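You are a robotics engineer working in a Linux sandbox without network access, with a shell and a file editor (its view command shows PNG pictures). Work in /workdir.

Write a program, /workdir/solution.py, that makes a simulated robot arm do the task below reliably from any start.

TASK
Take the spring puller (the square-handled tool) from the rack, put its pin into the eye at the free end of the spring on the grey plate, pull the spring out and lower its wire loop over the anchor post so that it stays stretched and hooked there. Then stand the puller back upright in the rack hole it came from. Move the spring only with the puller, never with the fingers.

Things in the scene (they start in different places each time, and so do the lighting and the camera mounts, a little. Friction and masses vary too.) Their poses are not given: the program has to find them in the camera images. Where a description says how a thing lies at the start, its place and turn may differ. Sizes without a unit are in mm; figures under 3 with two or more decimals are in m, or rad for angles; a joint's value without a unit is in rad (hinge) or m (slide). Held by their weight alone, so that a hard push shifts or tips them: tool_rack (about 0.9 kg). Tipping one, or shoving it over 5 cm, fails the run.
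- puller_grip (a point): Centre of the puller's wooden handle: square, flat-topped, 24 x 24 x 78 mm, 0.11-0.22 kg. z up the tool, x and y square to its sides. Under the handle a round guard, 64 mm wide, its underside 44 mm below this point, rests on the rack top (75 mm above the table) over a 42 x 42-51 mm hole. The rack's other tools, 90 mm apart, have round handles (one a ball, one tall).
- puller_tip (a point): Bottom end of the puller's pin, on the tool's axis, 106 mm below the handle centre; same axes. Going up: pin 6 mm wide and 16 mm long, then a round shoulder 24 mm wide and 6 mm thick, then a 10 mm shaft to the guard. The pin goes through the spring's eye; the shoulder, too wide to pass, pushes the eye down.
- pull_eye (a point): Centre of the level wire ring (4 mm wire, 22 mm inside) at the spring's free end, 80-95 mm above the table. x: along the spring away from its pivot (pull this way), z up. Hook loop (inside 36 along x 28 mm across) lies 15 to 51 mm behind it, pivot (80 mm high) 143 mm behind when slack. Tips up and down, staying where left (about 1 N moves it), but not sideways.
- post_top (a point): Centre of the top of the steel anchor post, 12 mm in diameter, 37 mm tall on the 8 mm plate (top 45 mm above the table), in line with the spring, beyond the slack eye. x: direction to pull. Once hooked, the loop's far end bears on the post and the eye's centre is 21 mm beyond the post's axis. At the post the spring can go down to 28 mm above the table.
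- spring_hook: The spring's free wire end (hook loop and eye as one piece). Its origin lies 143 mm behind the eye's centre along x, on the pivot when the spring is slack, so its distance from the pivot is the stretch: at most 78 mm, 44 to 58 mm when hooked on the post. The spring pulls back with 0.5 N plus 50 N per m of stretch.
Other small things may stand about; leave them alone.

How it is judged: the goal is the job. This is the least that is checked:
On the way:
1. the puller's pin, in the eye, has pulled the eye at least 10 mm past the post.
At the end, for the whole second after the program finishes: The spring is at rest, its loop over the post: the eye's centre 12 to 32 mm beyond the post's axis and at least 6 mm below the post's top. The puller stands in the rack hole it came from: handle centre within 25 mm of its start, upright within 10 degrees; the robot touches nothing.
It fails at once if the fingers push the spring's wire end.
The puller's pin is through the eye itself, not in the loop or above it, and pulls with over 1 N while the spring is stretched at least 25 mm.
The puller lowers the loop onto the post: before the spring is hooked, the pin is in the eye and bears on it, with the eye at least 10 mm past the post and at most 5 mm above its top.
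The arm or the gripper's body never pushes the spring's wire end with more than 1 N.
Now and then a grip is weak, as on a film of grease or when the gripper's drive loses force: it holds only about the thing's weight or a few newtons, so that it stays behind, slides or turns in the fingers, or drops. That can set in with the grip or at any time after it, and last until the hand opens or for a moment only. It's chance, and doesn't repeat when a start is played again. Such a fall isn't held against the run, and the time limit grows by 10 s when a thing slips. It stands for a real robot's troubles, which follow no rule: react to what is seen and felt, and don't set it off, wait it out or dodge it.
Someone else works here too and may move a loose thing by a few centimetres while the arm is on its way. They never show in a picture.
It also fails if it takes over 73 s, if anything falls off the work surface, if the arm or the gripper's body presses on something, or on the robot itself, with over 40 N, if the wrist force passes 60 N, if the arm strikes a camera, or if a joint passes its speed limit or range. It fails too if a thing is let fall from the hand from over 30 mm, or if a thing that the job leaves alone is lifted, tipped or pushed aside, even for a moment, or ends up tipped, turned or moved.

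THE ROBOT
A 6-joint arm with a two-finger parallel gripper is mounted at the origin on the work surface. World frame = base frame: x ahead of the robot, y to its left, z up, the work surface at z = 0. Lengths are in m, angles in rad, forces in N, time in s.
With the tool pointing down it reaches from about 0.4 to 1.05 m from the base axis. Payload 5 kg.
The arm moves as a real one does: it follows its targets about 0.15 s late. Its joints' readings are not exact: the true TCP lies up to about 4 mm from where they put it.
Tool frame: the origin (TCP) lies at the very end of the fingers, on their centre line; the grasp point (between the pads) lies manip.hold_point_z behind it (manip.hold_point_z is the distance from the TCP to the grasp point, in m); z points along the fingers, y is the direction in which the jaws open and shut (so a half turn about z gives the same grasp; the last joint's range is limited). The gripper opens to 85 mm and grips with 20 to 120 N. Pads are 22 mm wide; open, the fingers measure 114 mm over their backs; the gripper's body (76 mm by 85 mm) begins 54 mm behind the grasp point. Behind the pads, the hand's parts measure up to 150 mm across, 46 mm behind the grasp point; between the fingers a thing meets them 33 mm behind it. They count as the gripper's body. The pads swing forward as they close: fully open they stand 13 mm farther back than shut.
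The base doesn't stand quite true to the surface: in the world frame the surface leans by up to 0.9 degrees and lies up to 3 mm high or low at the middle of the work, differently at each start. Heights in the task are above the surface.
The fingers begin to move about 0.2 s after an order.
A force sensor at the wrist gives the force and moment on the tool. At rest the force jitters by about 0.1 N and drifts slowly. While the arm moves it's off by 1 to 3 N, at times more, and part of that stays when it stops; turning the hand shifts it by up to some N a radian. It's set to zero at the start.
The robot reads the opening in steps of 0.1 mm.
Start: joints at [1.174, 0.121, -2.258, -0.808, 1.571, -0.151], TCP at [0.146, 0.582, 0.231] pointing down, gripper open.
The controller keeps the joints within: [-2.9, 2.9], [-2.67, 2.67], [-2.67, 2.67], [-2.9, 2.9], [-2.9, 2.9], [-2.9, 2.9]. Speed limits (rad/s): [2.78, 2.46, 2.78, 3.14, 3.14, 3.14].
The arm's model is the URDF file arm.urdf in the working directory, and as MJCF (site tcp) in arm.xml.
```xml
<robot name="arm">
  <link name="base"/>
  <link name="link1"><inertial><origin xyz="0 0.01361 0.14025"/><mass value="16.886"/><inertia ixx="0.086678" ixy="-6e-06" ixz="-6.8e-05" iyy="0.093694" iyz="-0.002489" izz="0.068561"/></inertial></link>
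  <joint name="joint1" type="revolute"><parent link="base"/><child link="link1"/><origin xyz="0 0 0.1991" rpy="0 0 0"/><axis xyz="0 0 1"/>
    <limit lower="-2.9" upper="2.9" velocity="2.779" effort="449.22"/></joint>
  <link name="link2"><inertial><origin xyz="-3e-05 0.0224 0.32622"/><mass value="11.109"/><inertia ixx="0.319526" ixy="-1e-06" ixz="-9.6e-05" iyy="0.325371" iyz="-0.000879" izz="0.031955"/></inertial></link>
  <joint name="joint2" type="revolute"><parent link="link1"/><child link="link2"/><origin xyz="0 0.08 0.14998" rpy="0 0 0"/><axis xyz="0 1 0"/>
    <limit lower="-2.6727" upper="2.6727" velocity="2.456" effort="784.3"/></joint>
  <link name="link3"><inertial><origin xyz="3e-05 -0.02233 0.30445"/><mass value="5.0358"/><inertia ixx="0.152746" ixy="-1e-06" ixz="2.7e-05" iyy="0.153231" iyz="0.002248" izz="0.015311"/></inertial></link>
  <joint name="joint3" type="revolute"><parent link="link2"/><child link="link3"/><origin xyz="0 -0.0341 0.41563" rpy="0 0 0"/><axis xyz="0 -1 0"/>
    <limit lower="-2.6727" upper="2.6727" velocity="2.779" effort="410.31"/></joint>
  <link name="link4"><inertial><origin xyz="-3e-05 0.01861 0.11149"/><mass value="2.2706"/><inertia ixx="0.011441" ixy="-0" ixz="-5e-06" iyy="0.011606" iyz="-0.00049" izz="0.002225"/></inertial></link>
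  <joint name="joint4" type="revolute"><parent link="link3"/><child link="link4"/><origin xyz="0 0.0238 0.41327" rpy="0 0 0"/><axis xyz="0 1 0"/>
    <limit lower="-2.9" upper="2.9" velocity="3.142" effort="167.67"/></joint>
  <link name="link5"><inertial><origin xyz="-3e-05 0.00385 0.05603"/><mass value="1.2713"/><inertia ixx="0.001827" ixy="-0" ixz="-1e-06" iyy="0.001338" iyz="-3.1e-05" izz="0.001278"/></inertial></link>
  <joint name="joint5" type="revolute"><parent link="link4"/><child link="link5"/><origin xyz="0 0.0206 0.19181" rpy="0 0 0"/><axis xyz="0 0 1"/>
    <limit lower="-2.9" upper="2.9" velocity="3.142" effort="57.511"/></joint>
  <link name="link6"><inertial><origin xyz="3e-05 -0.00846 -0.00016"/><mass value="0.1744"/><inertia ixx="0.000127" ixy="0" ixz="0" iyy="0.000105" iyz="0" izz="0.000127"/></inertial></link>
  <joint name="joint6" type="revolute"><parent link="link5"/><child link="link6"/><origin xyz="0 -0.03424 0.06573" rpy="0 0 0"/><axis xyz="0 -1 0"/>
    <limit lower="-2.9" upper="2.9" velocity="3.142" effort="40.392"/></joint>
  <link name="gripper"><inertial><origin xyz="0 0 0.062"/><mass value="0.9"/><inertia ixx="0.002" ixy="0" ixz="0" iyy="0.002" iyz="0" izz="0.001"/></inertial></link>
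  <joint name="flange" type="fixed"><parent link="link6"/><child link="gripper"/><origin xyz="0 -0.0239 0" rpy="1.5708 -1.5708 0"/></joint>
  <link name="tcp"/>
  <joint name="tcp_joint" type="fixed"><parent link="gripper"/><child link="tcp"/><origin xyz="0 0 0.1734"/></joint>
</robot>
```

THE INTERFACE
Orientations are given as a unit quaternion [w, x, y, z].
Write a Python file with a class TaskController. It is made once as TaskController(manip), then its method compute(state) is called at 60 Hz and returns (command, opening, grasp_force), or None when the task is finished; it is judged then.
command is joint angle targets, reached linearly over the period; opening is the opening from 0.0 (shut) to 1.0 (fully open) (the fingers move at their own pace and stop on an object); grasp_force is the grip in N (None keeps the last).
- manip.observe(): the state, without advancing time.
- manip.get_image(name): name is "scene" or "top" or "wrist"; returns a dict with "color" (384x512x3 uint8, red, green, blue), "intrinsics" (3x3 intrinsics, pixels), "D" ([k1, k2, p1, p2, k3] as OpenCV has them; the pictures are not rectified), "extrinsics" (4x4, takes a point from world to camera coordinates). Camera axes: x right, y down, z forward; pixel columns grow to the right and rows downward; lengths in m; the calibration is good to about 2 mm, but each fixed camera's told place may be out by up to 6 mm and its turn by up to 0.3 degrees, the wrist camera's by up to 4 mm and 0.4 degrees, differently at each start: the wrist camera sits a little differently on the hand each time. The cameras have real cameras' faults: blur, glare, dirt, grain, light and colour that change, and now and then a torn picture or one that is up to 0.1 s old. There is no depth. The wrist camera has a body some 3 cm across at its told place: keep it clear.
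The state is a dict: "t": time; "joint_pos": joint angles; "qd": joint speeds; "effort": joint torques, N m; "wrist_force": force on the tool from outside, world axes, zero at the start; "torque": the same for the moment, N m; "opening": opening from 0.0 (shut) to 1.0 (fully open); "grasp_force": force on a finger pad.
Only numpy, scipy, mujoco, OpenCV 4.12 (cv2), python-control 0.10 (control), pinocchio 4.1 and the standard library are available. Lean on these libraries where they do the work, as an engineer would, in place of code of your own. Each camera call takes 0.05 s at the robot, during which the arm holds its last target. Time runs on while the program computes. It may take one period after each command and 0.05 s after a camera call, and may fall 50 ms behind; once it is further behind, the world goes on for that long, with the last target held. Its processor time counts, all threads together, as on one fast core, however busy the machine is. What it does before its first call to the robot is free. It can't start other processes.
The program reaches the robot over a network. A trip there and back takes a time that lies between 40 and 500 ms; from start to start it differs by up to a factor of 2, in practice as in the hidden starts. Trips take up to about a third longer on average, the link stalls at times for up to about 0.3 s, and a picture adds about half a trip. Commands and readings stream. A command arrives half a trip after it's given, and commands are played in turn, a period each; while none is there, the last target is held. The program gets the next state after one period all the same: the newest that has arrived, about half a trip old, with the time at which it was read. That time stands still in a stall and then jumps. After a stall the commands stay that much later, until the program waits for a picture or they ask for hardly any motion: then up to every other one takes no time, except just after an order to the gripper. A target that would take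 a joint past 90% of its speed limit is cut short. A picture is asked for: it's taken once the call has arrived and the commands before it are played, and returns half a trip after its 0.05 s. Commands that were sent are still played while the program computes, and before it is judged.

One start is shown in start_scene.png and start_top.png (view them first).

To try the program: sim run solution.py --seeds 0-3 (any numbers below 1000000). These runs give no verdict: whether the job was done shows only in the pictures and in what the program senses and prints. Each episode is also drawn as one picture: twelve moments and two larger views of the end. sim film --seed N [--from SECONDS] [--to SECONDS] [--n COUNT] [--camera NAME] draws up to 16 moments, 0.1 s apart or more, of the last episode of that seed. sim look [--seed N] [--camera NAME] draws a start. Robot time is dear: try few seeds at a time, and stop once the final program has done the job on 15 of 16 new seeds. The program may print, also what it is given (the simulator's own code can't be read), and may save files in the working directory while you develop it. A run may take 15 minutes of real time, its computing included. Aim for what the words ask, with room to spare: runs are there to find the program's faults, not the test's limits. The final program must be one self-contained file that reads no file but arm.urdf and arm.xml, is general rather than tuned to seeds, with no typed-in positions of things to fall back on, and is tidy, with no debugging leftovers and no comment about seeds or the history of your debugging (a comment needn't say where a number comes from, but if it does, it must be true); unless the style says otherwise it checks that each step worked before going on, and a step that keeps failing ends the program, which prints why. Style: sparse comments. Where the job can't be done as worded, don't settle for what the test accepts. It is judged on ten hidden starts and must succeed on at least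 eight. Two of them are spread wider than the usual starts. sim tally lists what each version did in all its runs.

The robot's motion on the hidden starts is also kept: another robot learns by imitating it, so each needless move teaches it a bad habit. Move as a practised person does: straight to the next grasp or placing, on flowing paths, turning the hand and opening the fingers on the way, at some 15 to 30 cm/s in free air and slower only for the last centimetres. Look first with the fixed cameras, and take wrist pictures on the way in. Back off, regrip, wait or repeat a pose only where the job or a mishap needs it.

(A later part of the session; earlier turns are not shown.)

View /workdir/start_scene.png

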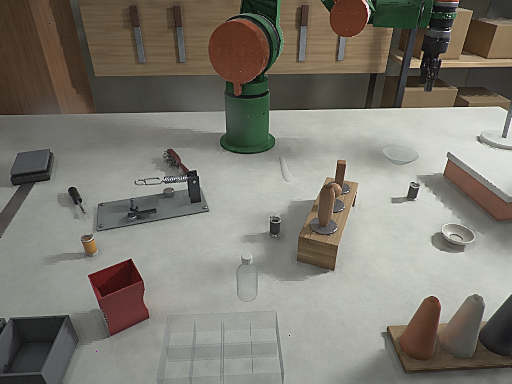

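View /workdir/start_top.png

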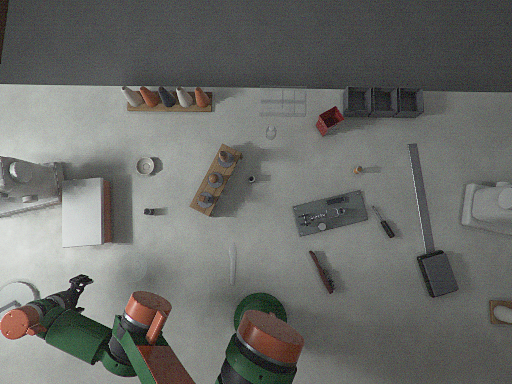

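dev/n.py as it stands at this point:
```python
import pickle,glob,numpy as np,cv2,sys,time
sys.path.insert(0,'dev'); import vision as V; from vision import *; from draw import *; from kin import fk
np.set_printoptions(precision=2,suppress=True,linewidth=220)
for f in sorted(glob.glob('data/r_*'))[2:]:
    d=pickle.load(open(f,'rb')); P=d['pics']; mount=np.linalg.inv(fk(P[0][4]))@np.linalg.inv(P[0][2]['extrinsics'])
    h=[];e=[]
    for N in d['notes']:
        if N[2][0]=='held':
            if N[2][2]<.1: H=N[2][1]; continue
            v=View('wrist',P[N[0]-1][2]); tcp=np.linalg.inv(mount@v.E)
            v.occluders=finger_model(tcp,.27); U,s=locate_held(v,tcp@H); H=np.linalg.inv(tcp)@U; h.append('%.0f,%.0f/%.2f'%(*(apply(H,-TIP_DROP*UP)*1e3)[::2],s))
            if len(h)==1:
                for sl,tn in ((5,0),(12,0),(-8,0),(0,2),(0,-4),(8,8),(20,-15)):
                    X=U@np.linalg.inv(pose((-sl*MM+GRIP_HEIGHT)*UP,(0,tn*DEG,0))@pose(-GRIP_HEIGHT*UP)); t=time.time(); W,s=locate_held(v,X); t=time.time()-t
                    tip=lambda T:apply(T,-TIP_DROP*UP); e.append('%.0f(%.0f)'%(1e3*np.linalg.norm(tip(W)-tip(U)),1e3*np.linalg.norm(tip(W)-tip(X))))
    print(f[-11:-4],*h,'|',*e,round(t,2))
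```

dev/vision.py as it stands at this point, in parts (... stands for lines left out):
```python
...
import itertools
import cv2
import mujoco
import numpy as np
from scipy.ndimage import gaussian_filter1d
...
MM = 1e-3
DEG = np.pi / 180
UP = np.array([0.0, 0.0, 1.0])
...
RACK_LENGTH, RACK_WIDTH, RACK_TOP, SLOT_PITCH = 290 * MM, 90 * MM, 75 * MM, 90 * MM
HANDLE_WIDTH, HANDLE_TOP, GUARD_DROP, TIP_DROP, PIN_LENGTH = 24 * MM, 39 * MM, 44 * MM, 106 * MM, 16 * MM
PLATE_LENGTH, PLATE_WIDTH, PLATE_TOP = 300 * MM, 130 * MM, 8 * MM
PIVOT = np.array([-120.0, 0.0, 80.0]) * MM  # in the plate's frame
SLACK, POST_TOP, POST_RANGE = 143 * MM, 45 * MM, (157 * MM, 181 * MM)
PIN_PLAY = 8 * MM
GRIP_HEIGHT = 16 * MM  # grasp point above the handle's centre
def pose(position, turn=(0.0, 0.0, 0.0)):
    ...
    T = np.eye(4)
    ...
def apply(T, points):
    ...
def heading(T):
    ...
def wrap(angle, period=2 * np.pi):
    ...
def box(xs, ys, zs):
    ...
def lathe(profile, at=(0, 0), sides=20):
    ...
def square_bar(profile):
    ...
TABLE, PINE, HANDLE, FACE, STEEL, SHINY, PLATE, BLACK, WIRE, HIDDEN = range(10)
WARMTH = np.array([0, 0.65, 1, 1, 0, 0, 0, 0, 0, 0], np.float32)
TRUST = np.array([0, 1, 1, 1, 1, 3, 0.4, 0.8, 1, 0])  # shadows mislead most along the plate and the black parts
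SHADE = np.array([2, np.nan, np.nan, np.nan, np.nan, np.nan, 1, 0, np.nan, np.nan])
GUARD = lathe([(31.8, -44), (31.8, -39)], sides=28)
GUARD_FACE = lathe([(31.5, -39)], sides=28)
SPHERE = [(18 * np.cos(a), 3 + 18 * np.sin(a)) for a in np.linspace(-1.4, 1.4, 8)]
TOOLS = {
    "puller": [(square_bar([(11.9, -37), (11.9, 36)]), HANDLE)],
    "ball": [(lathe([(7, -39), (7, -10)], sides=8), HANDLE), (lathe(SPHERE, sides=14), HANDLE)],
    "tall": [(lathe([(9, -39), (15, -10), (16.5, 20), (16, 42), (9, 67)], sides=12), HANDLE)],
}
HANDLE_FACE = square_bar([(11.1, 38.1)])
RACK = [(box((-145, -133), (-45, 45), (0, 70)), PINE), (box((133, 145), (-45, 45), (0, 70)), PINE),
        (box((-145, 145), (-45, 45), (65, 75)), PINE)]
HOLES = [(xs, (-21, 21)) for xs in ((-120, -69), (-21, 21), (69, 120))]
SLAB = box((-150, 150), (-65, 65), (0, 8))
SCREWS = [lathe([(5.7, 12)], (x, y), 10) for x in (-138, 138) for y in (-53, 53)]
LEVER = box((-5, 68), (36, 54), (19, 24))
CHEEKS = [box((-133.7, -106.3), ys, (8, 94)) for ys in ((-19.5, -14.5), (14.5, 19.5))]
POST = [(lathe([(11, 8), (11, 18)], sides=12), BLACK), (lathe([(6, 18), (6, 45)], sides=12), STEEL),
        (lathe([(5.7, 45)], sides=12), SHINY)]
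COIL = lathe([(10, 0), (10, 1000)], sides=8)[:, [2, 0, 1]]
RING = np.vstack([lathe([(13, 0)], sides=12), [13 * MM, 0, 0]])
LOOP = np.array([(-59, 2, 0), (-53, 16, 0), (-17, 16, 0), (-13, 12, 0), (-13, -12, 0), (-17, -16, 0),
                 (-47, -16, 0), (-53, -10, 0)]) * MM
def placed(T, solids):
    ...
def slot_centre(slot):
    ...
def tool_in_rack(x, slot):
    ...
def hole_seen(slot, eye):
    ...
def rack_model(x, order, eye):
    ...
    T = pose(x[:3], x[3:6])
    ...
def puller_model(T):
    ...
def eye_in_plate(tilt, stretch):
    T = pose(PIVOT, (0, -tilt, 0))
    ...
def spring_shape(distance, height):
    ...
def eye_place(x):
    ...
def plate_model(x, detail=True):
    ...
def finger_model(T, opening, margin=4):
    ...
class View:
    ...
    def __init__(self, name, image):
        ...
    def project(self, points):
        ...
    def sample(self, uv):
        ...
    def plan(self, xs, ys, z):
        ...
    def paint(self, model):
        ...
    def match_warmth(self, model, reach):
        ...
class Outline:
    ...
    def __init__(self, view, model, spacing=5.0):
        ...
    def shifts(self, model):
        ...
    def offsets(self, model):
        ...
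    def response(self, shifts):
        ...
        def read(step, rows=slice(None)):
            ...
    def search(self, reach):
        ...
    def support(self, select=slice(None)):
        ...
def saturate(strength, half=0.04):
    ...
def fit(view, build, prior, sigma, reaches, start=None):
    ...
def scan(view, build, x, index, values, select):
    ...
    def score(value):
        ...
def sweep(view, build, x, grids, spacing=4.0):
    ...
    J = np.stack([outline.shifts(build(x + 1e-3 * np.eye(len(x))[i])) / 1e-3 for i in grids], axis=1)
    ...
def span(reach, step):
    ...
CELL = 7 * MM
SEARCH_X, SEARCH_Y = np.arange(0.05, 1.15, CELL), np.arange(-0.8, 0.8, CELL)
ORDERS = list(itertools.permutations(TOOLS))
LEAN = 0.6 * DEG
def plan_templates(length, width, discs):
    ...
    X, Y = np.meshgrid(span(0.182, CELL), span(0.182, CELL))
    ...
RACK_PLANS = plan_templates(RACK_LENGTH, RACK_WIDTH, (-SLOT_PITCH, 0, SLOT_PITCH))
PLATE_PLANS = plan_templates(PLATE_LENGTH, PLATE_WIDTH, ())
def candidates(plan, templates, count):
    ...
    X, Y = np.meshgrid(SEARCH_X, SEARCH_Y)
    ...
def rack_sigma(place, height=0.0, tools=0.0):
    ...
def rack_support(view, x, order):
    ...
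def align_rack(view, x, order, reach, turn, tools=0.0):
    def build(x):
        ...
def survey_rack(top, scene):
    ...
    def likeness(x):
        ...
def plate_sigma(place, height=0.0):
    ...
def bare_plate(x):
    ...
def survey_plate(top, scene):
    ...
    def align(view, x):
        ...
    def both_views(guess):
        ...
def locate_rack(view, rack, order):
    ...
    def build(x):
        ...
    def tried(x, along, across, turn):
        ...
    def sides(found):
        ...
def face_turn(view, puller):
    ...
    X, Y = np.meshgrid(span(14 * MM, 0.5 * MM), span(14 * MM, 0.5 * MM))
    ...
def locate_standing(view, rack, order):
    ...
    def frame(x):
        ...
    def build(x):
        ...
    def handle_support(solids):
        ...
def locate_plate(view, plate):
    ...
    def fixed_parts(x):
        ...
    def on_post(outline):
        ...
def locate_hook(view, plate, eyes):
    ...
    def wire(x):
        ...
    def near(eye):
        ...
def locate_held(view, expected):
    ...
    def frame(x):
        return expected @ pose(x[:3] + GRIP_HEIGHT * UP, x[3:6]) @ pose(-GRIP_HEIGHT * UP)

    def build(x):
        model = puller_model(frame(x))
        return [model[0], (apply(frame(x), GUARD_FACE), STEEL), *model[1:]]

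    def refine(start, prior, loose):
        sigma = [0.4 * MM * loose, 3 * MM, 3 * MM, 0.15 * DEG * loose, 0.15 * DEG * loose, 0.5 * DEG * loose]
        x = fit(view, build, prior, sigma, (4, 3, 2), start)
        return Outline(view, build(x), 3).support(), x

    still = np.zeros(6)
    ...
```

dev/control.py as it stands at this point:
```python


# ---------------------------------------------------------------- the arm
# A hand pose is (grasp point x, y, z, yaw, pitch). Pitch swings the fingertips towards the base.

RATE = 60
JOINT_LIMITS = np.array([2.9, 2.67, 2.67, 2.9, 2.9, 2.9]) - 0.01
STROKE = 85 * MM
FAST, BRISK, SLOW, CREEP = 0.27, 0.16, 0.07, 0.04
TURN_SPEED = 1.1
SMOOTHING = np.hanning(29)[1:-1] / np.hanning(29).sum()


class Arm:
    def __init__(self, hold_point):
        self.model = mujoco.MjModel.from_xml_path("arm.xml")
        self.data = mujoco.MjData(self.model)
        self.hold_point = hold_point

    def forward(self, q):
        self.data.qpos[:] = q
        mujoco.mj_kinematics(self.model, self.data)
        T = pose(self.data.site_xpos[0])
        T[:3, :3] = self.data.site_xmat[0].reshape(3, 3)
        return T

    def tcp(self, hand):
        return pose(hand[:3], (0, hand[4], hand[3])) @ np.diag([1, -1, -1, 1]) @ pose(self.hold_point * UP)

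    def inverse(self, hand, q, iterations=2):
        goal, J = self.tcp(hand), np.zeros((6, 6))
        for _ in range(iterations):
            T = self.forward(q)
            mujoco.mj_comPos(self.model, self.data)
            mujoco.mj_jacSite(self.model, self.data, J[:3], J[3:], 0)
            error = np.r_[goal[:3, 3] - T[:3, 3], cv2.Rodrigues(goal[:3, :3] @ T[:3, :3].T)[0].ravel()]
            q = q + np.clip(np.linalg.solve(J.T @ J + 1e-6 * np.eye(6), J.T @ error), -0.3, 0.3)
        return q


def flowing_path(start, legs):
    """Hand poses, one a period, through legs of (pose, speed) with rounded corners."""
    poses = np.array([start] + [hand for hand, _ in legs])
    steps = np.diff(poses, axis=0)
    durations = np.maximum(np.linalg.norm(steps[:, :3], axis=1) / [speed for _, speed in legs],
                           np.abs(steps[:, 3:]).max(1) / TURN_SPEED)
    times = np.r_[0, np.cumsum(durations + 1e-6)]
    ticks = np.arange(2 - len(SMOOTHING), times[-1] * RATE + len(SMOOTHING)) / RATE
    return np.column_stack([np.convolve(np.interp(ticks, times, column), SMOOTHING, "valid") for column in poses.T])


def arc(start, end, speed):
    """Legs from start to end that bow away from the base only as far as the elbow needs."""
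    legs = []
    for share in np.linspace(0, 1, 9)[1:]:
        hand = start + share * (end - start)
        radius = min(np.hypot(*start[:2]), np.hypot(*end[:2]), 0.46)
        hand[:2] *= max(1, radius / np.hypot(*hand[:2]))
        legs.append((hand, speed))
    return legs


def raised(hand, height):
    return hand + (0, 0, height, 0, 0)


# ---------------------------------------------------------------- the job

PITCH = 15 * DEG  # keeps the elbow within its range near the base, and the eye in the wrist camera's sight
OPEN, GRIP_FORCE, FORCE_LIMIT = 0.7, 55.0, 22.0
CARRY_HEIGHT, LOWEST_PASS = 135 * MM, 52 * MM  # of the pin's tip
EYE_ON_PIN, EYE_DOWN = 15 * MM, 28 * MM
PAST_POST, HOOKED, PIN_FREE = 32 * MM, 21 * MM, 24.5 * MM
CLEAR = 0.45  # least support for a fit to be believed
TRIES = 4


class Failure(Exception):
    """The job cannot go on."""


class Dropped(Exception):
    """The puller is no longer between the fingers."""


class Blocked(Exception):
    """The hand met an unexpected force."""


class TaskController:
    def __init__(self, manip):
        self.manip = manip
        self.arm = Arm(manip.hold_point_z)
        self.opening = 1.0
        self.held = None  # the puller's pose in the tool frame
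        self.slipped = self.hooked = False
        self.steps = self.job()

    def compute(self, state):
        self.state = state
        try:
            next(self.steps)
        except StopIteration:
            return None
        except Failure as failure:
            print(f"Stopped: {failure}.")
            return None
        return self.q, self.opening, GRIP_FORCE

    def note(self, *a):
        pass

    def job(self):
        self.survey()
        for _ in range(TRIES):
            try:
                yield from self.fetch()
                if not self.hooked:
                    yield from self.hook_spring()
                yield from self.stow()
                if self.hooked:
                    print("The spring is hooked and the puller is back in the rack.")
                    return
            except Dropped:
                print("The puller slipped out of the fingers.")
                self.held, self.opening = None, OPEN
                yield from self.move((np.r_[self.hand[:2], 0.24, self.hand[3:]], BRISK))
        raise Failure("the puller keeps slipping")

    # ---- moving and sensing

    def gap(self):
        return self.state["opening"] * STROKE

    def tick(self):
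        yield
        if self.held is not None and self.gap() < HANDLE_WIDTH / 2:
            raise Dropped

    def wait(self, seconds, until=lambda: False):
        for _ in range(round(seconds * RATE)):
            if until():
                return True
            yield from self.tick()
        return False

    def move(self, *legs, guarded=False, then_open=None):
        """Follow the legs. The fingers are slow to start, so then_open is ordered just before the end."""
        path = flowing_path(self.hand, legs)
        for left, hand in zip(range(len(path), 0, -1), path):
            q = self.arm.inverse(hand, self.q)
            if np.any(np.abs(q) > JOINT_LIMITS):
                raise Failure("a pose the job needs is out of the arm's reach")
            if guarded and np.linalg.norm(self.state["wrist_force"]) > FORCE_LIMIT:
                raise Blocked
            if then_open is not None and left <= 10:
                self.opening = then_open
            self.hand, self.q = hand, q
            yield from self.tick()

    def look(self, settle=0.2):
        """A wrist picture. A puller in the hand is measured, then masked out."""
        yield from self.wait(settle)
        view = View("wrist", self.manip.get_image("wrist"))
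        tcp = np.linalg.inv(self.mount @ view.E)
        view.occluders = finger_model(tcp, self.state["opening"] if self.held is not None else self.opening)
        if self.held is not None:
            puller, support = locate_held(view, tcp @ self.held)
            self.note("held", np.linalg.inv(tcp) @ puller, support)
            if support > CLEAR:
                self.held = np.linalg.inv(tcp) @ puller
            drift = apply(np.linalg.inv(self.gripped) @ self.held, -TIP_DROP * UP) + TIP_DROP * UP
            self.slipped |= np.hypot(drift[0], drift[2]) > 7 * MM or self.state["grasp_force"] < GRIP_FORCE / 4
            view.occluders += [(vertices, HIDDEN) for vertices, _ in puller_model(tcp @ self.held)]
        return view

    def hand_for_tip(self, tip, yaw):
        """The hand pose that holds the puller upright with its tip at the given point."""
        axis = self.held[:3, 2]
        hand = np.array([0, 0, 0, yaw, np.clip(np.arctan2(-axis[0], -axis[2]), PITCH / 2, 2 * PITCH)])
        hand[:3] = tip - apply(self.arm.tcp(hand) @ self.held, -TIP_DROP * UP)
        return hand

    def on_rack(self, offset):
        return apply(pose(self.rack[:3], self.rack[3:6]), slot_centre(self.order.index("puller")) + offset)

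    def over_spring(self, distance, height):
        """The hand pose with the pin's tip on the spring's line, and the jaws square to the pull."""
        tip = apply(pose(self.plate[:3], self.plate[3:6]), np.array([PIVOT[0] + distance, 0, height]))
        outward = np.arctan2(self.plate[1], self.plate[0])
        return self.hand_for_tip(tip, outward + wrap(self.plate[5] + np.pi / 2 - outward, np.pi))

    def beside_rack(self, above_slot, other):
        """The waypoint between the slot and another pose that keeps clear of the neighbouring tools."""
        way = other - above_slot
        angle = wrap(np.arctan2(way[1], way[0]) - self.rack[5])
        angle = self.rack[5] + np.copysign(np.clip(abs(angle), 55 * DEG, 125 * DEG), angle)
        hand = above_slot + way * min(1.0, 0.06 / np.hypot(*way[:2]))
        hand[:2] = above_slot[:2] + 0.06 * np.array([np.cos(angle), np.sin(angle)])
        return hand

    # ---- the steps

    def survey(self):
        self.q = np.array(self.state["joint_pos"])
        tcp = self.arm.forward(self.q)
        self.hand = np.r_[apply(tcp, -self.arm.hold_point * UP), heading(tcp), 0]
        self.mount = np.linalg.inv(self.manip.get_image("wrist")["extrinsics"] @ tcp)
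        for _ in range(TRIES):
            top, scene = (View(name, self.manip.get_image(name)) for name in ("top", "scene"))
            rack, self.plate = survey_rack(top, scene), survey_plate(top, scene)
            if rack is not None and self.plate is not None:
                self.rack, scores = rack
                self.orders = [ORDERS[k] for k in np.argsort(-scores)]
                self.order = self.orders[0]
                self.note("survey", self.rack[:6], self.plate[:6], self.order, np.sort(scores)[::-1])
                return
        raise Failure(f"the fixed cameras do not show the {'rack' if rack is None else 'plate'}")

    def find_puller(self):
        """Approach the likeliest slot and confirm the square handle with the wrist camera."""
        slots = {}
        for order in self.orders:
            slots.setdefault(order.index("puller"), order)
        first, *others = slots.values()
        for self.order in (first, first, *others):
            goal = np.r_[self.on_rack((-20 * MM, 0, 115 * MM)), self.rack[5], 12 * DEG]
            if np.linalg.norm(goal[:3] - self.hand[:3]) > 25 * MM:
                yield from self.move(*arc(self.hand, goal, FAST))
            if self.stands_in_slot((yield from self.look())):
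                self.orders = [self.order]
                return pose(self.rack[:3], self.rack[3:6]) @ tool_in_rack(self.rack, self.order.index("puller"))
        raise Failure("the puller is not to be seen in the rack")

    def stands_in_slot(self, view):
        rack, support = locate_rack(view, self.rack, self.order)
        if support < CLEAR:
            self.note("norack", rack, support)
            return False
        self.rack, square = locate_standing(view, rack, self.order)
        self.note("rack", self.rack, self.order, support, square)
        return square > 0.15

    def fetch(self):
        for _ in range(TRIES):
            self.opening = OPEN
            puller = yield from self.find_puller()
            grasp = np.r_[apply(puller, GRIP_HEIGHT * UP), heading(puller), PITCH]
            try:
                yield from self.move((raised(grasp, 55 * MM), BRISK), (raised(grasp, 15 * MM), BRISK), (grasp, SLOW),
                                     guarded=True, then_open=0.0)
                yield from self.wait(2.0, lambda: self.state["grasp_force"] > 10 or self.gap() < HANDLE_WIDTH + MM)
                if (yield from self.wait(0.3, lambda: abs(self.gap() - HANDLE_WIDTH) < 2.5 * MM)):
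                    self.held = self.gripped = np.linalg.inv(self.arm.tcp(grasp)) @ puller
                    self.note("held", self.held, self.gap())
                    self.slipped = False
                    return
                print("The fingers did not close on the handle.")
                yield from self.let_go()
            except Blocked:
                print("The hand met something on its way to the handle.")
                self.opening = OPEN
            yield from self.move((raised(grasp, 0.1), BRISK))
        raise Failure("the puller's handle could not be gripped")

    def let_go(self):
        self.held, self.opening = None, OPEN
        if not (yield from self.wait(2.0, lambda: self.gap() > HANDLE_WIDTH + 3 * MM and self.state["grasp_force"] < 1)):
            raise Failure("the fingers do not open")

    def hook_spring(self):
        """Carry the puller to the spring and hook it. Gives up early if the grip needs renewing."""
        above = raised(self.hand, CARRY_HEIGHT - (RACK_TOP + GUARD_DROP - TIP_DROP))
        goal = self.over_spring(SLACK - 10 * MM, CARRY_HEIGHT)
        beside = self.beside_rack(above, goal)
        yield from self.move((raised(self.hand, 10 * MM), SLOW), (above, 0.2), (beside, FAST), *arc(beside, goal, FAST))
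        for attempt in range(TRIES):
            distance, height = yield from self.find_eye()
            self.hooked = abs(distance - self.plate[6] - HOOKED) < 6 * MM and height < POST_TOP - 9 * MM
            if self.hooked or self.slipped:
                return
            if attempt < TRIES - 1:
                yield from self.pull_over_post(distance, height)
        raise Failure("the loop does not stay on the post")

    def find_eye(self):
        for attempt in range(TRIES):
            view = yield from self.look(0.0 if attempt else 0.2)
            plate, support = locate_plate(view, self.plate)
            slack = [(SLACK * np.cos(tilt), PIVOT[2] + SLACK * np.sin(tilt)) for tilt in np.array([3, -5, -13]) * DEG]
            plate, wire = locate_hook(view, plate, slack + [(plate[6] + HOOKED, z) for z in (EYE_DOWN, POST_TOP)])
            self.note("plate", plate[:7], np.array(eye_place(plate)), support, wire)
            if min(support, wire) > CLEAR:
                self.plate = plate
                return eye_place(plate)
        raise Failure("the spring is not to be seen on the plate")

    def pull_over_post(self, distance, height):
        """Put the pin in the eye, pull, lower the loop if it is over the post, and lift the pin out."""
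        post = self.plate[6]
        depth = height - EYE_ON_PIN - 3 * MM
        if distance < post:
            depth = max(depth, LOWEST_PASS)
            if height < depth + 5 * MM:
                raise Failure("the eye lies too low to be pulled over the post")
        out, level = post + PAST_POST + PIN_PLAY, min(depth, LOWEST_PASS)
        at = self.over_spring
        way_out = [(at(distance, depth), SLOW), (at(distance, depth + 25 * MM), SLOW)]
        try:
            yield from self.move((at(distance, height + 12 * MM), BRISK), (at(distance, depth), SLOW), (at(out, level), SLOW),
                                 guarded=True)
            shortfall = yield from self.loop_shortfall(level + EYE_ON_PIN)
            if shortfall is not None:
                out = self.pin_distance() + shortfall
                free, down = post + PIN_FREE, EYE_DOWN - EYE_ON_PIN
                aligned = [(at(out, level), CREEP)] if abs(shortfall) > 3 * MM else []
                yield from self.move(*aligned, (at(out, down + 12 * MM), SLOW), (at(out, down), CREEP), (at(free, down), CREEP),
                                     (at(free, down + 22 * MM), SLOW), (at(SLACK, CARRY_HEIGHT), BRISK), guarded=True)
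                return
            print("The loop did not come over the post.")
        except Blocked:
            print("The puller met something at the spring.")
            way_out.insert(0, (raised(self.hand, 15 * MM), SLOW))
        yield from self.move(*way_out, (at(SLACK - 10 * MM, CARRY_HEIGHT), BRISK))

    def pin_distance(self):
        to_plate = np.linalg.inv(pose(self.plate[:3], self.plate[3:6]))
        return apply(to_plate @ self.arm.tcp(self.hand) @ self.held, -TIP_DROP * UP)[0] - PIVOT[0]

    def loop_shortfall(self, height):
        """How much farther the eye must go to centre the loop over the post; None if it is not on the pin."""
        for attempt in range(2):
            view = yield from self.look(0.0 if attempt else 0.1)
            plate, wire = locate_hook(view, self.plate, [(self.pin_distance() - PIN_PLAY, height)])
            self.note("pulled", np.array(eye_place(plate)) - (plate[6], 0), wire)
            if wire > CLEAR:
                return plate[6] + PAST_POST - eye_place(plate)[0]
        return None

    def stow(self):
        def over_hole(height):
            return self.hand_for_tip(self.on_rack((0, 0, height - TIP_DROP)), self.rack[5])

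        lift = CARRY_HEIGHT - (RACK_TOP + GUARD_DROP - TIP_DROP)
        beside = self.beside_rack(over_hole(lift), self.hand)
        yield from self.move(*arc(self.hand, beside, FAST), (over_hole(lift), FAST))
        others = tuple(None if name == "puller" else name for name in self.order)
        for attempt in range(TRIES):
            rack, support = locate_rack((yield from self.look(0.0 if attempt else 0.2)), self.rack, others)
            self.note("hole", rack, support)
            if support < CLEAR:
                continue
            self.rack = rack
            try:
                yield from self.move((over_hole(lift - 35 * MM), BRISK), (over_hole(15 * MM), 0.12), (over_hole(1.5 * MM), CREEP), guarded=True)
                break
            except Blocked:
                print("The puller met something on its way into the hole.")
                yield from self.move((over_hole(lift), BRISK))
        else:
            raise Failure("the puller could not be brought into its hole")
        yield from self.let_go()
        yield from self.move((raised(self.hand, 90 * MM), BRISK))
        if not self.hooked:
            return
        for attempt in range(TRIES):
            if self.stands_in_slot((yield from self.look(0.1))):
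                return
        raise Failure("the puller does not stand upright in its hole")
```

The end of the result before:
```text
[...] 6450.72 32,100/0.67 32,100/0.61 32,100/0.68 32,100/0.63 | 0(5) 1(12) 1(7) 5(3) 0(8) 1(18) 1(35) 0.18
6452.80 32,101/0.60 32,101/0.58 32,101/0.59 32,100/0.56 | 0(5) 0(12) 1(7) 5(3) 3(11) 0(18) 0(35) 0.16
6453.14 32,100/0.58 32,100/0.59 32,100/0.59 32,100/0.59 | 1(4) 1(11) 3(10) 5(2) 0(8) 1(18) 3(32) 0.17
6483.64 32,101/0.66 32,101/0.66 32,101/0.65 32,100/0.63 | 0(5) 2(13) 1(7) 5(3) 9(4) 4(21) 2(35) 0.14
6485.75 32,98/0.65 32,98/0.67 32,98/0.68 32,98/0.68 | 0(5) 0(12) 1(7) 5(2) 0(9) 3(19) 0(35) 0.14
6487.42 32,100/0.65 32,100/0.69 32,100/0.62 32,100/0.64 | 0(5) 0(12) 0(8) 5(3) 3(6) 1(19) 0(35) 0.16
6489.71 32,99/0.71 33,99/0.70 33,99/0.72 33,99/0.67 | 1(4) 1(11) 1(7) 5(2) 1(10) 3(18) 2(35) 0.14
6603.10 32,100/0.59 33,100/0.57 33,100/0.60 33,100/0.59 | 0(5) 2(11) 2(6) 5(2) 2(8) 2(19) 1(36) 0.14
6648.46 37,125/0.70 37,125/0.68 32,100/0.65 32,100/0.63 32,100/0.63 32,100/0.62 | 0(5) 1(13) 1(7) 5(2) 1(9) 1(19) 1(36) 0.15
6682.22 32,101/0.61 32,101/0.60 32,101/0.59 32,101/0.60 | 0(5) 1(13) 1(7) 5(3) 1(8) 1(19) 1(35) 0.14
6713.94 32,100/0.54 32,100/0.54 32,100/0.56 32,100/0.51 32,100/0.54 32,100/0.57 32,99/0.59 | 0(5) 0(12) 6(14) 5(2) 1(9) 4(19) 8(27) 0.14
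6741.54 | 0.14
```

```bash
cd /workdir; python - <<'E'
s=open('dev/vision.py').read()
a=s.index('    def refine(start, prior, loose)')
s=s[:a]+'''    def search(slides, turns, loose):
        grids = {1: span(6 * MM, MM), 2: span(6 * MM, MM)}
        if loose:
            grids = {0: span(6 * MM, 2 * MM), 1: span(4 * MM, 2 * MM), 2: span(6 * MM, 2 * MM), 4: span(5 * DEG, DEG)}
        starts = [sweep(view, build, (0, 0, slide, 0, turn, 0), grids, 6) for slide in slides for turn in turns]
        starts.sort(key=lambda start: -Outline(view, build(start)).support())
        slack = 10 if loose else 1
        sigma = [0.4 * MM * slack, 3 * MM, 3 * MM, 0.15 * DEG * slack, 0.15 * DEG * slack, 0.5 * DEG * slack]
        fits = [fit(view, build, start, sigma, (4, 3, 2)) for start in starts[:3]]
        return max(((Outline(view, build(x), 3).support(), x) for x in fits), key=lambda found: found[0])

    # The simplest account first: as it was, then slid along its axis, then turned as well.
    slides = np.arange(-36, 13, 12) * MM
    support, x = search([0], [0], False)
    for turns, loose in (([0], False), (span(20 * DEG, 10 * DEG), True)):
        if support < 0.5:
            better, moved = search(slides, turns, loose)
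            if better > support + 0.1:
                support, x = better, moved
    return frame(x), support
'''
open('dev/vision.py','w').write(s)

s=open('dev/control.py').read()
s=s.replace('''        return q


def flowing''','''        return q

    def reaches(self, hand, q):
        return np.all(np.abs(self.inverse(hand, q, 15)) < JOINT_LIMITS - 0.03)


def flowing''')
s=s.replace("PITCH = 15 * DEG  # keeps the elbow within its range near the base, and the eye in the wrist camera's sight",
"# A pitched hand reaches nearer to the base, and its camera sees the eye past the puller's guard.\nPITCHES = np.array([15, 20, 25]) * DEG")
s=s.replace("PITCH / 2, 2 * PITCH)","8 * DEG, 35 * DEG)")
s=s.replace('''class Blocked(Exception):
    """The hand met an unexpected force."""
''','''class Blocked(Exception):
    """The hand met an unexpected force."""


class Weakened(Exception):
    """The fingers have lost their force."""
''')
a=s.index('    def job(self):'); b=s.index('    def look(')
s=s[:a]+'''    def job(self):
        self.survey()
        for _ in range(TRIES):
            try:
                yield from self.fetch()
                if not self.hooked:
                    yield from self.hook_spring()
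                if not self.hooked:
                    print("The grip is slipping: taking the puller back for a fresh grip.")
                yield from self.stow()
                if self.hooked:
                    yield from self.confirm_stowed()
                    print("The spring is hooked and the puller is back in the rack.")
                    return
            except Dropped:
                print("The puller slipped out of the fingers.")
                self.held, self.opening = None, OPEN
                yield from self.move((raised(self.hand, max(0.0, 0.235 - self.hand[2])), BRISK))
        raise Failure("the puller keeps slipping")

    # ---- moving and sensing

    def gap(self):
        return self.state["opening"] * STROKE

    def firm(self):
        return self.state["grasp_force"] > GRIP_FORCE / 4

    def mishap(self, watch=()):
        if self.held is not None and self.gap() < HANDLE_WIDTH / 2:
            return Dropped
        if Blocked in watch and np.linalg.norm(self.state["wrist_force"]) > FORCE_LIMIT:
            return Blocked
        if Weakened in watch and not self.firm():
            return Weakened
        return None

    def wait(self, seconds, until=lambda: False):
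        for _ in range(round(seconds * RATE)):
            if until():
                return True
            if self.mishap():
                raise Dropped
            yield
        return False

    def move(self, *legs, watch=(), then_open=None):
        """Follow the legs; on a mishap, brake along the path and raise it.
        The fingers are slow to start, so then_open is ordered just before the end."""
        path = flowing_path(self.hand, legs)
        place, pace, mishap = 0.0, 1.0, None
        while place < len(path) - 1 and pace > 0:
            mishap = mishap or self.mishap(watch)
            if mishap is Blocked:
                break
            if mishap:
                pace = max(0.0, pace - 0.06)
            elif then_open is not None and place > len(path) - 10:
                self.opening = then_open
            place = min(place + pace, len(path) - 1)
            before, after = path[int(place)], path[int(np.ceil(place))]
            hand = before + place % 1 * (after - before)
            q = self.arm.inverse(hand, self.q)
            if np.any(np.abs(q) > JOINT_LIMITS):
                raise Failure("a pose the job needs is out of the arm's reach")
            self.hand, self.q = hand, q
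            yield
        if mishap:
            raise mishap

'''+s[b:]
s=s.replace('''np.hypot(drift[0], drift[2]) > 7 * MM or self.state["grasp_force"] < GRIP_FORCE / 4''','''np.hypot(drift[0], drift[2]) > 4 * MM or not self.firm()''')
a=s.index('    def over_spring('); b=s.index('    def beside_rack(')
s=s[:a]+'''    def on_spring(self, distance, height):
        """A point on the spring's line, and the hand's yaw that puts the jaws square to the pull."""
        point = apply(pose(self.plate[:3], self.plate[3:6]), np.array([PIVOT[0] + distance, 0, height]))
        outward = np.arctan2(self.plate[1], self.plate[0])
        return point, outward + wrap(self.plate[5] + np.pi / 2 - outward, np.pi)

    def over_spring(self, distance, height):
        return self.hand_for_tip(*self.on_spring(distance, height))

'''+s[b:]
a=s.index('    def find_puller('); b=s.index('    def find_eye(')
s=s[:a]+'''    def find_puller(self):
        """Approach the likeliest slot and confirm the square handle with the wrist camera."""
        slots = {}
        for order in self.orders:
            slots.setdefault(order.index("puller"), order)
        first, *others = slots.values()
        for self.order in (first, first, *others):
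            goals = [np.r_[self.on_rack((-20 * MM, 0, height)), self.rack[5], 12 * DEG] for height in np.arange(0.115, 0.2, 0.02)]
            goal = next((goal for goal in goals if self.arm.reaches(goal, self.q)), goals[-1])
            if np.linalg.norm(goal[:3] - self.hand[:3]) > 25 * MM:
                yield from self.move(*arc(self.hand, goal, FAST))
            if self.stands_in_slot((yield from self.look())):
                self.orders = [self.order]
                return pose(self.rack[:3], self.rack[3:6]) @ tool_in_rack(self.rack, self.order.index("puller"))
        raise Failure("the puller does not stand in the rack, and it cannot be picked up from anywhere else")

    def stands_in_slot(self, view):
        rack, support = locate_rack(view, self.rack, self.order)
        rack, guard, square = locate_standing(view, rack, self.order)
        self.note("rack", rack, self.order, support, guard, square)
        if support > CLEAR:
            self.rack = rack
        return min(rack_support(view, rack, self.order), guard) > CLEAR and square > 0.05

    def plan_grasp(self, puller):
        """The grasp with the least pitch that reaches the rack and, held the same way, the spring."""
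        places = [(apply(puller, GRIP_HEIGHT * UP), heading(puller)), (self.on_rack(GRIP_HEIGHT * UP), self.rack[5])]
        for distance, height in ((SLACK, LOWEST_PASS), (SLACK + 70 * MM, PLATE_TOP)):
            places.append(self.on_spring(distance, height + TIP_DROP + GRIP_HEIGHT))
        for pitch in PITCHES:
            if all(self.arm.reaches(np.r_[point, yaw, pitch], self.q) for point, yaw in places):
                break
        return np.r_[(*places[0], pitch)]

    def fetch(self):
        for _ in range(TRIES):
            self.opening = OPEN
            puller = yield from self.find_puller()
            grasp = self.plan_grasp(puller)
            try:
                yield from self.move((raised(grasp, 55 * MM), BRISK), (raised(grasp, 15 * MM), BRISK), (grasp, SLOW),
                                     watch=[Blocked], then_open=0.0)
                if (yield from self.wait(1.8, self.firm)) and abs(self.gap() - HANDLE_WIDTH) < 3.5 * MM:
                    self.held = self.gripped = np.linalg.inv(self.arm.tcp(grasp)) @ puller
                    self.note("held", self.held, self.gap())
                    self.slipped = False
                    return
                print("The fingers did not close firmly on the handle.")
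                yield from self.let_go()
            except Blocked:
                print("The hand met something on its way to the handle.")
                self.opening = OPEN
            yield from self.move((raised(grasp, 0.1), BRISK))
        raise Failure("the puller's handle could not be gripped")

    def let_go(self):
        self.held, self.opening = None, OPEN
        if not (yield from self.wait(2.0, lambda: self.gap() > HANDLE_WIDTH + 3 * MM and self.state["grasp_force"] < 1)):
            raise Failure("the fingers do not open")

    def hook_spring(self):
        """Carry the puller to the spring and hook it. Gives up early if the grip needs renewing."""
        above = raised(self.hand, LIFT)
        goal = self.over_spring(SLACK - 10 * MM, CARRY_HEIGHT)
        beside = self.beside_rack(above, goal)
        try:
            yield from self.move((raised(self.hand, 10 * MM), SLOW), (above, 0.2), (beside, FAST), *arc(beside, goal, FAST),
                                 watch=[Weakened])
        except Weakened:
            return
        for attempt in range(TRIES):
            distance, height = yield from self.find_eye()
            self.hooked = abs(distance - self.plate[6] - HOOKED) < 6 * MM and height < POST_TOP - 9 * MM
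            if self.hooked or self.slipped:
                return
            if attempt < TRIES - 1:
                yield from self.pull_over_post(distance, height)
        raise Failure("the loop does not stay on the post")

'''+s[b:]
a=s.index('        way_out = ['); b=s.index('    def pin_distance(')
s=s[:a]+'''        try:
            yield from self.move((at(distance, height + 12 * MM), BRISK), (at(distance, depth), SLOW), (at(out, level), SLOW),
                                 watch=[Blocked, Weakened])
            shortfall = yield from self.loop_shortfall(level + EYE_ON_PIN)
            if shortfall is not None:
                out = self.pin_place()[0] + shortfall
                free, down = post + PIN_FREE, EYE_DOWN - EYE_ON_PIN
                aligned = [(at(out, level), CREEP)] if abs(shortfall) > 5 * MM else []
                yield from self.move(*aligned, (at(out, down + 12 * MM), SLOW), (at(out, down), CREEP), (at(free, down), CREEP),
                                     (at(free, down + 25 * MM), SLOW), (at(SLACK, CARRY_HEIGHT), BRISK), watch=[Blocked])
                return
            print("The loop did not come over the post.")
        except Blocked:
            print("The puller met something at the spring.")
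        except Weakened:
            self.slipped = True
        # Let the spring go slack before the pin leaves the eye.
        reached, tip = self.pin_place()
        tip = max(tip, LOWEST_PASS)
        yield from self.move((at(reached, tip), SLOW), (at(distance, max(tip, depth)), SLOW),
                             (at(distance, max(tip, height + 10 * MM)), SLOW), (at(SLACK - 10 * MM, CARRY_HEIGHT), BRISK))

    def pin_place(self):
        """The tip's distance from the pivot, and its height."""
        to_plate = np.linalg.inv(pose(self.plate[:3], self.plate[3:6]))
        tip = apply(to_plate @ self.arm.tcp(self.hand) @ self.held, -TIP_DROP * UP)
        return tip[0] - PIVOT[0], tip[2]

    def loop_shortfall(self, height):
        """How much farther the eye must go to centre the loop over the post; None if it is not on the pin."""
        for attempt in range(2):
            view = yield from self.look(0.0 if attempt else 0.1)
            plate, wire = locate_hook(view, self.plate, [(self.pin_place()[0] - PIN_PLAY, height)])
            self.note("pulled", np.array(eye_place(plate)) - (plate[6], 0), wire)
            if wire > CLEAR:
                return plate[6] + PAST_POST - eye_place(plate)[0]
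        return None

    def stow(self):
        def over_hole(height):
            return self.hand_for_tip(self.on_rack((0, 0, height - TIP_DROP)), self.rack[5])

        others = tuple(None if name == "puller" else name for name in self.order)
        if np.hypot(*(self.hand - over_hole(0))[:2]) > 0.06:
            beside = self.beside_rack(over_hole(LIFT), self.hand)
            yield from self.move(*arc(self.hand, beside, FAST), (over_hole(LIFT), FAST))
        elif self.hand[2] > over_hole(RACK_TOP)[2]:
            yield from self.move((over_hole(LIFT), BRISK))
        for attempt in range(TRIES):
            rack, support = locate_rack((yield from self.look(0.0 if attempt else 0.2)), self.rack, others)
            self.note("hole", rack, support)
            height = self.hand[2] - over_hole(0)[2]
            if support > CLEAR:
                self.rack = rack
            elif height > RACK_TOP:
                continue
            legs = [(over_hole(h), speed) for h, speed in ((LIFT - 35 * MM, BRISK), (18 * MM, 0.12), (5 * MM, CREEP)) if h < height]
            try:
                yield from self.move(*legs, (over_hole(2 * MM), 0.015), watch=[Blocked])
                break
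            except Blocked:
                if self.hand[2] < over_hole(12 * MM)[2]:
                    break
                print("The puller met something on its way into the hole.")
                yield from self.move((over_hole(LIFT), BRISK))
        else:
            raise Failure("the puller could not be brought into its hole")
        yield from self.let_go()
        yield from self.move((raised(self.hand, 90 * MM), BRISK))

    def confirm_stowed(self):
        for _ in range(TRIES):
            if self.stands_in_slot((yield from self.look(0.1))):
                return
        raise Failure("the puller does not stand upright in its hole")
'''
s=s.replace("EYE_ON_PIN, EYE_DOWN =","LIFT = CARRY_HEIGHT - (RACK_TOP + GUARD_DROP - TIP_DROP)\nEYE_ON_PIN, EYE_DOWN =")
open('dev/control.py','w').write(s)
E
python dev/n.py | cut -c1-160
cat > dev/o.py <<'E'
import pickle,glob,numpy as np,cv2,sys,time
sys.path.insert(0,'dev'); import vision as V; from vision import *
np.set_printoptions(precision=2,suppress=True,linewidth=220)
for f in sorted(glob.glob('data/r_*'))[2:]:
    d=pickle.load(open(f,'rb')); P=d['pics']; top,scene=View('top',P[1][2]),View('scene',P[2][2])
    plan = np.clip(top.plan(SEARCH_X, SEARCH_Y, RACK_TOP)[..., 1], -0.05, 0.2)
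    G=[np.r_[x, y, 0, 0, 0, np.arctan2(y, x) + wrap(yaw - np.arctan2(y, x), np.pi), np.zeros(7)] for x, y, yaw in candidates(plan, RACK_PLANS, 4)]
    a=np.array([[v.match_warmth(rack_model(x, ORDERS[0], v.eye), 7) for v in (top,scene)] for x in G])
    def align(view, x):
        grids = {0: span(16 * MM, 4 * MM), 1: span(16 * MM, 4 * MM), 5: span(3 * DEG, 3 * DEG)}
        x = fit(view, bare_plate, sweep(view, bare_plate, x, grids, 6), plate_sigma(0.01), (2.5,))
        return Outline(view, bare_plate(x), 3).support(), x
    plan = -np.clip(top.plan(SEARCH_X, SEARCH_Y, PLATE_TOP)[..., 0], -0.6, 1.0); p=survey_plate(top,scene); r=[]
    for x,y,yaw in candidates(plan, PLATE_PLANS, 5):
        s=[]
        for k in (1,0):
            q,g=align(top,np.r_[x,y,0,0,0,yaw-k*np.pi,.17,.05,np.zeros(5)]); s+=[q,align(scene,g)[0]]
        r.append(('*' if np.hypot(x-p[0],y-p[1])<.03 else '')+'%.2f/%.2f,%.2f/%.2f'%tuple(s))
    print(f[-11:-4],*a,'|',*r)
E
python dev/o.py
```

```text
6210.84 32,101/0.71 32,101/0.70 32,101/0.71 31,99/0.68 | 0(5) 0(12) 0(8) 5(3) 7(6) 5(21) 1(35) 0.27
6213.80 32,101/0.70 32,101/0.68 32,101/0.70 32,101/0.71 | 0(5) 0(12) 0(8) 5(2) 1(8) 0(18) 2(33) 0.28
6213.99 32,99/0.63 32,99/0.63 32,99/0.65 32,99/0.70 | 0(5) 0(12) 0(8) 5(2) 1(8) 1(18) 1(35) 0.28
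6217.47 32,100/0.64 32,100/0.59 32,100/0.61 32,101/0.63 | 0(5) 0(12) 0(8) 5(3) 11(6) 4(21) 3(34) 0.27
6241.61 32,99/0.54 32,101/0.56 32,99/0.53 32,100/0.57 | 0(5) 0(12) 2(6) 4(0) 2(11) 3(16) 2(36) 0.27
6244.68 32,100/0.65 32,100/0.61 32,100/0.64 32,100/0.68 | 0(5) 0(12) 0(8) 5(2) 2(9) 1(18) 1(35) 0.28
6416.41 32,99/0.67 32,100/0.61 32,99/0.65 32,100/0.59 | 0(5) 0(12) 2(6) 4(2) 2(8) 1(18) 2(34) 0.27
6417.05 32,100/0.56 32,100/0.55 32,100/0.55 32,100/0.58 | 0(5) 0(12) 2(6) 4(0) 2(9) 3(18) 2(34) 0.28
6418.37 32,99/0.61 32,100/0.60 32,100/0.61 32,99/0.58 | 0(5) 0(12) 0(8) 5(3) 2(7) 4(20) 3(33) 0.27
6418.56 33,100/0.63 33,101/0.59 33,100/0.61 32,100/0.59 | 0(5) 0(12) 0(8) 5(3) 11(7) 4(20) 3(33) 0.29
6450.71 33,100/0.69 33,100/0.65 33,100/0.68 33,100/0.60 | 0(5) 0(12) 0(8) 5(3) 10(5) 0(18) 0(35) 0.27
6450.72 32,100/0.66 32,100/0.61 32,100/0.68 32,100/0.62 | 0(5) 0(12) 0(8) 5(3) 10(6) 4(20) 2(33) 0.27
6452.80 32,101/0.61 32,101/0.58 32,101/0.60 32,100/0.56 | 0(5) 2(10) 0(8) 5(3) 2(8) 4(19) 3(33) 0.28
6453.14 32,100/0.58 32,100/0.59 32,100/0.59 32,100/0.60 | 0(5) 0(12) 0(8) 5(2) 1(8) 3(19) 2(33) 0.27
6483.64 32,101/0.66 32,101/0.66 32,101/0.66 32,100/0.62 | 0(5) 0(12) 0(8) 5(3) 10(6) 1(20) 1(35) 0.27
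6485.75 32,98/0.66 32,98/0.67 32,98/0.68 32,98/0.68 | 0(5) 0(12) 0(8) 5(2) 0(9) 0(18) 0(35) 0.27
6487.42 32,100/0.65 32,100/0.69 32,100/0.62 32,100/0.64 | 0(5) 0(12) 0(8) 5(3) 2(7) 1(19) 3(33) 0.27
6489.71 32,99/0.71 33,99/0.70 33,99/0.72 33,99/0.68 | 0(5) 0(12) 0(8) 5(2) 11(7) 1(17) 1(35) 0.27
6603.10 32,100/0.59 33,100/0.57 33,100/0.60 33,100/0.58 | 0(5) 0(12) 0(8) 5(2) 2(8) 4(19) 2(33) 0.28
6648.46 40,127/0.64 40,128/0.60 32,100/0.65 32,100/0.64 32,100/0.64 32,100/0.62 | 0(5) 2(10) 0(8) 6(4) 3(7) 2(19) 2(34) 0.31
6682.22 32,101/0.62 32,101/0.60 32,101/0.60 32,101/0.60 | 0(5) 0(12) 0(8) 1(5) 1(9) 1(19) 1(35) 0.28
6713.94 32,100/0.54 32,100/0.55 32,100/0.56 32,100/0.50 32,100/0.54 32,100/0.57 32,99/0.59 | 0(5) 0(12) 0(8) 5(3) 6(6) 0(18) 8(27) 0.29
6741.54 | 0.29
6210.84 [0.89 0.79] [0.54 0.14] [0.36 0.08] [0.65 0.53] | *0.85/0.87,0.47/0.44 0.34/0.24,0.36/0.21 0.13/0.33,0.08/0.25 0.17/0.09,0.14/0.02 0.36/0.31,0.26/0.26
6213.80 [0.89 0.76] [0.54 0.19] [0.64 0.54] [0.37 0.07] | *0.89/0.80,0.51/0.43 0.40/0.27,0.31/0.23 0.12/0.32,0.08/0.28 0.16/0.08,0.19/0.14 0.33/0.28,0.27/0.19
6213.99 [0.86 0.73] [0.52 0.23] [0.54 0.32] [0.36 0.13] | 0.43/0.29,0.41/0.19 *0.91/0.82,0.54/0.38 0.21/0.07,0.17/0.02 0.14/0.26,0.12/0.31 0.37/0.26,0.31/0.33
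6217.47 [0.86 0.78] [0.52 0.13] [0.55 0.23] [0.43 0.06] | *0.90/0.81,0.55/0.47 0.37/0.33,0.39/0.40 0.11/0.32,0.08/0.32 0.21/0.09,0.14/0.06 0.37/0.38,0.29/0.32
6241.61 [0.89 0.88] [0.45 0.06] [0.64 0.41] [0.3  0.05] | 0.23/0.09,0.20/0.03 *0.84/0.89,0.54/0.49 0.14/0.30,0.11/0.25 0.24/0.23,0.29/0.21 0.25/0.03,0.18/0.01
6244.68 [0.88 0.77] [0.5  0.23] [0.35 0.1 ] [0.64 0.54] | *0.90/0.83,0.55/0.39 0.37/0.22,0.37/0.21 0.12/0.30,0.09/0.27 0.18/0.07,0.13/0.03 0.26/0.27,0.28/0.19
6416.41 [0.84 0.88] [0.5  0.09] [0.56 0.28] [ 0.36 -0.03] | *0.79/0.85,0.51/0.44 0.10/0.29,0.10/0.29 0.15/0.05,0.17/0.06 0.25/0.19,0.30/0.20 0.31/0.35,0.30/0.22
6417.05 [0.88 0.86] [0.5  0.17] [0.56 0.31] [0.35 0.07] | *0.87/0.81,0.55/0.38 0.39/0.21,0.41/0.17 0.20/0.07,0.19/0.05 0.12/0.29,0.09/0.31 0.22/0.16,0.21/0.22
6418.37 [0.83 0.87] [0.52 0.15] [0.57 0.3 ] [ 0.35 -0.02] | *0.87/0.83,0.51/0.45 0.43/0.27,0.42/0.20 0.11/0.26,0.09/0.27 0.35/0.31,0.30/0.24 0.19/0.10,0.20/0.10
6418.56 [0.82 0.78] [0.52 0.14] [0.34 0.05] [0.55 0.28] | *0.79/0.89,0.51/0.45 0.21/0.09,0.19/0.03 0.12/0.31,0.12/0.33 0.35/0.26,0.34/0.23 0.27/0.28,0.30/0.13
6450.71 [0.89 0.91] [0.53 0.08] [0.71 0.42] [ 0.36 -0.02] | *0.87/0.88,0.45/0.40 0.50/0.33,0.41/0.35 0.08/0.25,0.09/0.20 0.35/0.27,0.33/0.26 0.20/0.13,0.31/0.14
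6450.72 [0.82 0.9 ] [0.49 0.16] [0.34 0.08] [0.64 0.47] | *0.89/0.86,0.49/0.43 0.11/0.31,0.10/0.37 0.18/0.09,0.18/0.08 0.29/0.27,0.27/0.24 0.33/0.40,0.29/0.38
6452.80 [0.88 0.8 ] [0.51 0.13] [0.65 0.32] [0.29 0.29] | *0.90/0.77,0.54/0.38 0.56/0.31,0.53/0.33 0.11/0.24,0.09/0.36 0.18/0.08,0.16/0.06 0.25/0.26,0.31/0.19
6453.14 [0.84 0.77] [0.53 0.15] [0.36 0.03] [0.6  0.42] | *0.81/0.87,0.50/0.49 0.11/0.34,0.12/0.36 0.19/0.12,0.17/0.10 0.35/0.43,0.33/0.43 0.32/0.24,0.26/0.24
6483.64 [0.88 0.75] [ 0.51 -0.07] [0.64 0.46] [ 0.34 -0.05] | *0.86/0.89,0.53/0.47 0.09/0.35,0.10/0.24 0.44/0.29,0.37/0.24 0.24/0.09,0.18/0.05 0.38/0.33,0.37/0.24
6485.75 [0.85 0.83] [0.51 0.24] [0.35 0.14] [0.56 0.3 ] | *0.80/0.85,0.51/0.43 0.30/0.22,0.36/0.11 0.13/0.23,0.09/0.18 0.15/0.08,0.12/0.04 0.42/0.44,0.44/0.41
6487.42 [0.87 0.86] [0.48 0.21] [ 0.32 -0.01] [0.26 0.07] | *0.90/0.82,0.49/0.42 0.30/0.21,0.40/0.17 0.25/0.08,0.17/0.05 0.10/0.29,0.10/0.30 0.26/0.17,0.22/0.18
6489.71 [0.88 0.86] [0.51 0.13] [0.57 0.19] [ 0.37 -0.03] | *0.85/0.82,0.50/0.38 0.08/0.08,0.18/0.04 0.11/0.20,0.09/0.18 0.24/0.22,0.27/0.09 0.34/0.24,0.26/0.21
6603.10 [0.85 0.85] [0.49 0.19] [0.57 0.29] [0.36 0.06] | *0.83/0.82,0.52/0.52 0.32/0.21,0.35/0.28 0.33/0.06,0.27/0.09 0.11/0.35,0.11/0.27 0.33/0.27,0.28/0.19
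6648.46 [0.89 0.73] [0.48 0.18] [0.34 0.06] [0.33 0.08] | *0.89/0.85,0.50/0.43 0.13/0.20,0.11/0.20 0.18/0.09,0.20/0.04 0.30/0.17,0.32/0.19 0.39/0.31,0.30/0.30
6682.22 [0.85 0.84] [0.46 0.13] [0.65 0.49] [0.54 0.31] | 0.22/0.05,0.16/0.01 *0.86/0.88,0.48/0.44 0.12/0.24,0.10/0.21 0.29/0.19,0.28/0.20 0.18/0.04,0.18/0.10
6713.94 [0.85 0.83] [0.43 0.24] [0.59 0.3 ] [0.58 0.45] | *0.88/0.86,0.50/0.40 0.10/0.18,0.09/0.29 0.27/0.05,0.30/0.06 0.31/0.27,0.39/0.13 0.33/0.34,0.33/0.29
6741.54 [0.91 0.71] [0.49 0.19] [0.67 0.51] [0.35 0.06] | *0.91/0.82,0.54/0.46 0.28/0.25,0.33/0.14 0.13/0.11,0.26/0.02 0.10/0.24,0.09/0.20 0.24/0.16,0.24/0.21
```

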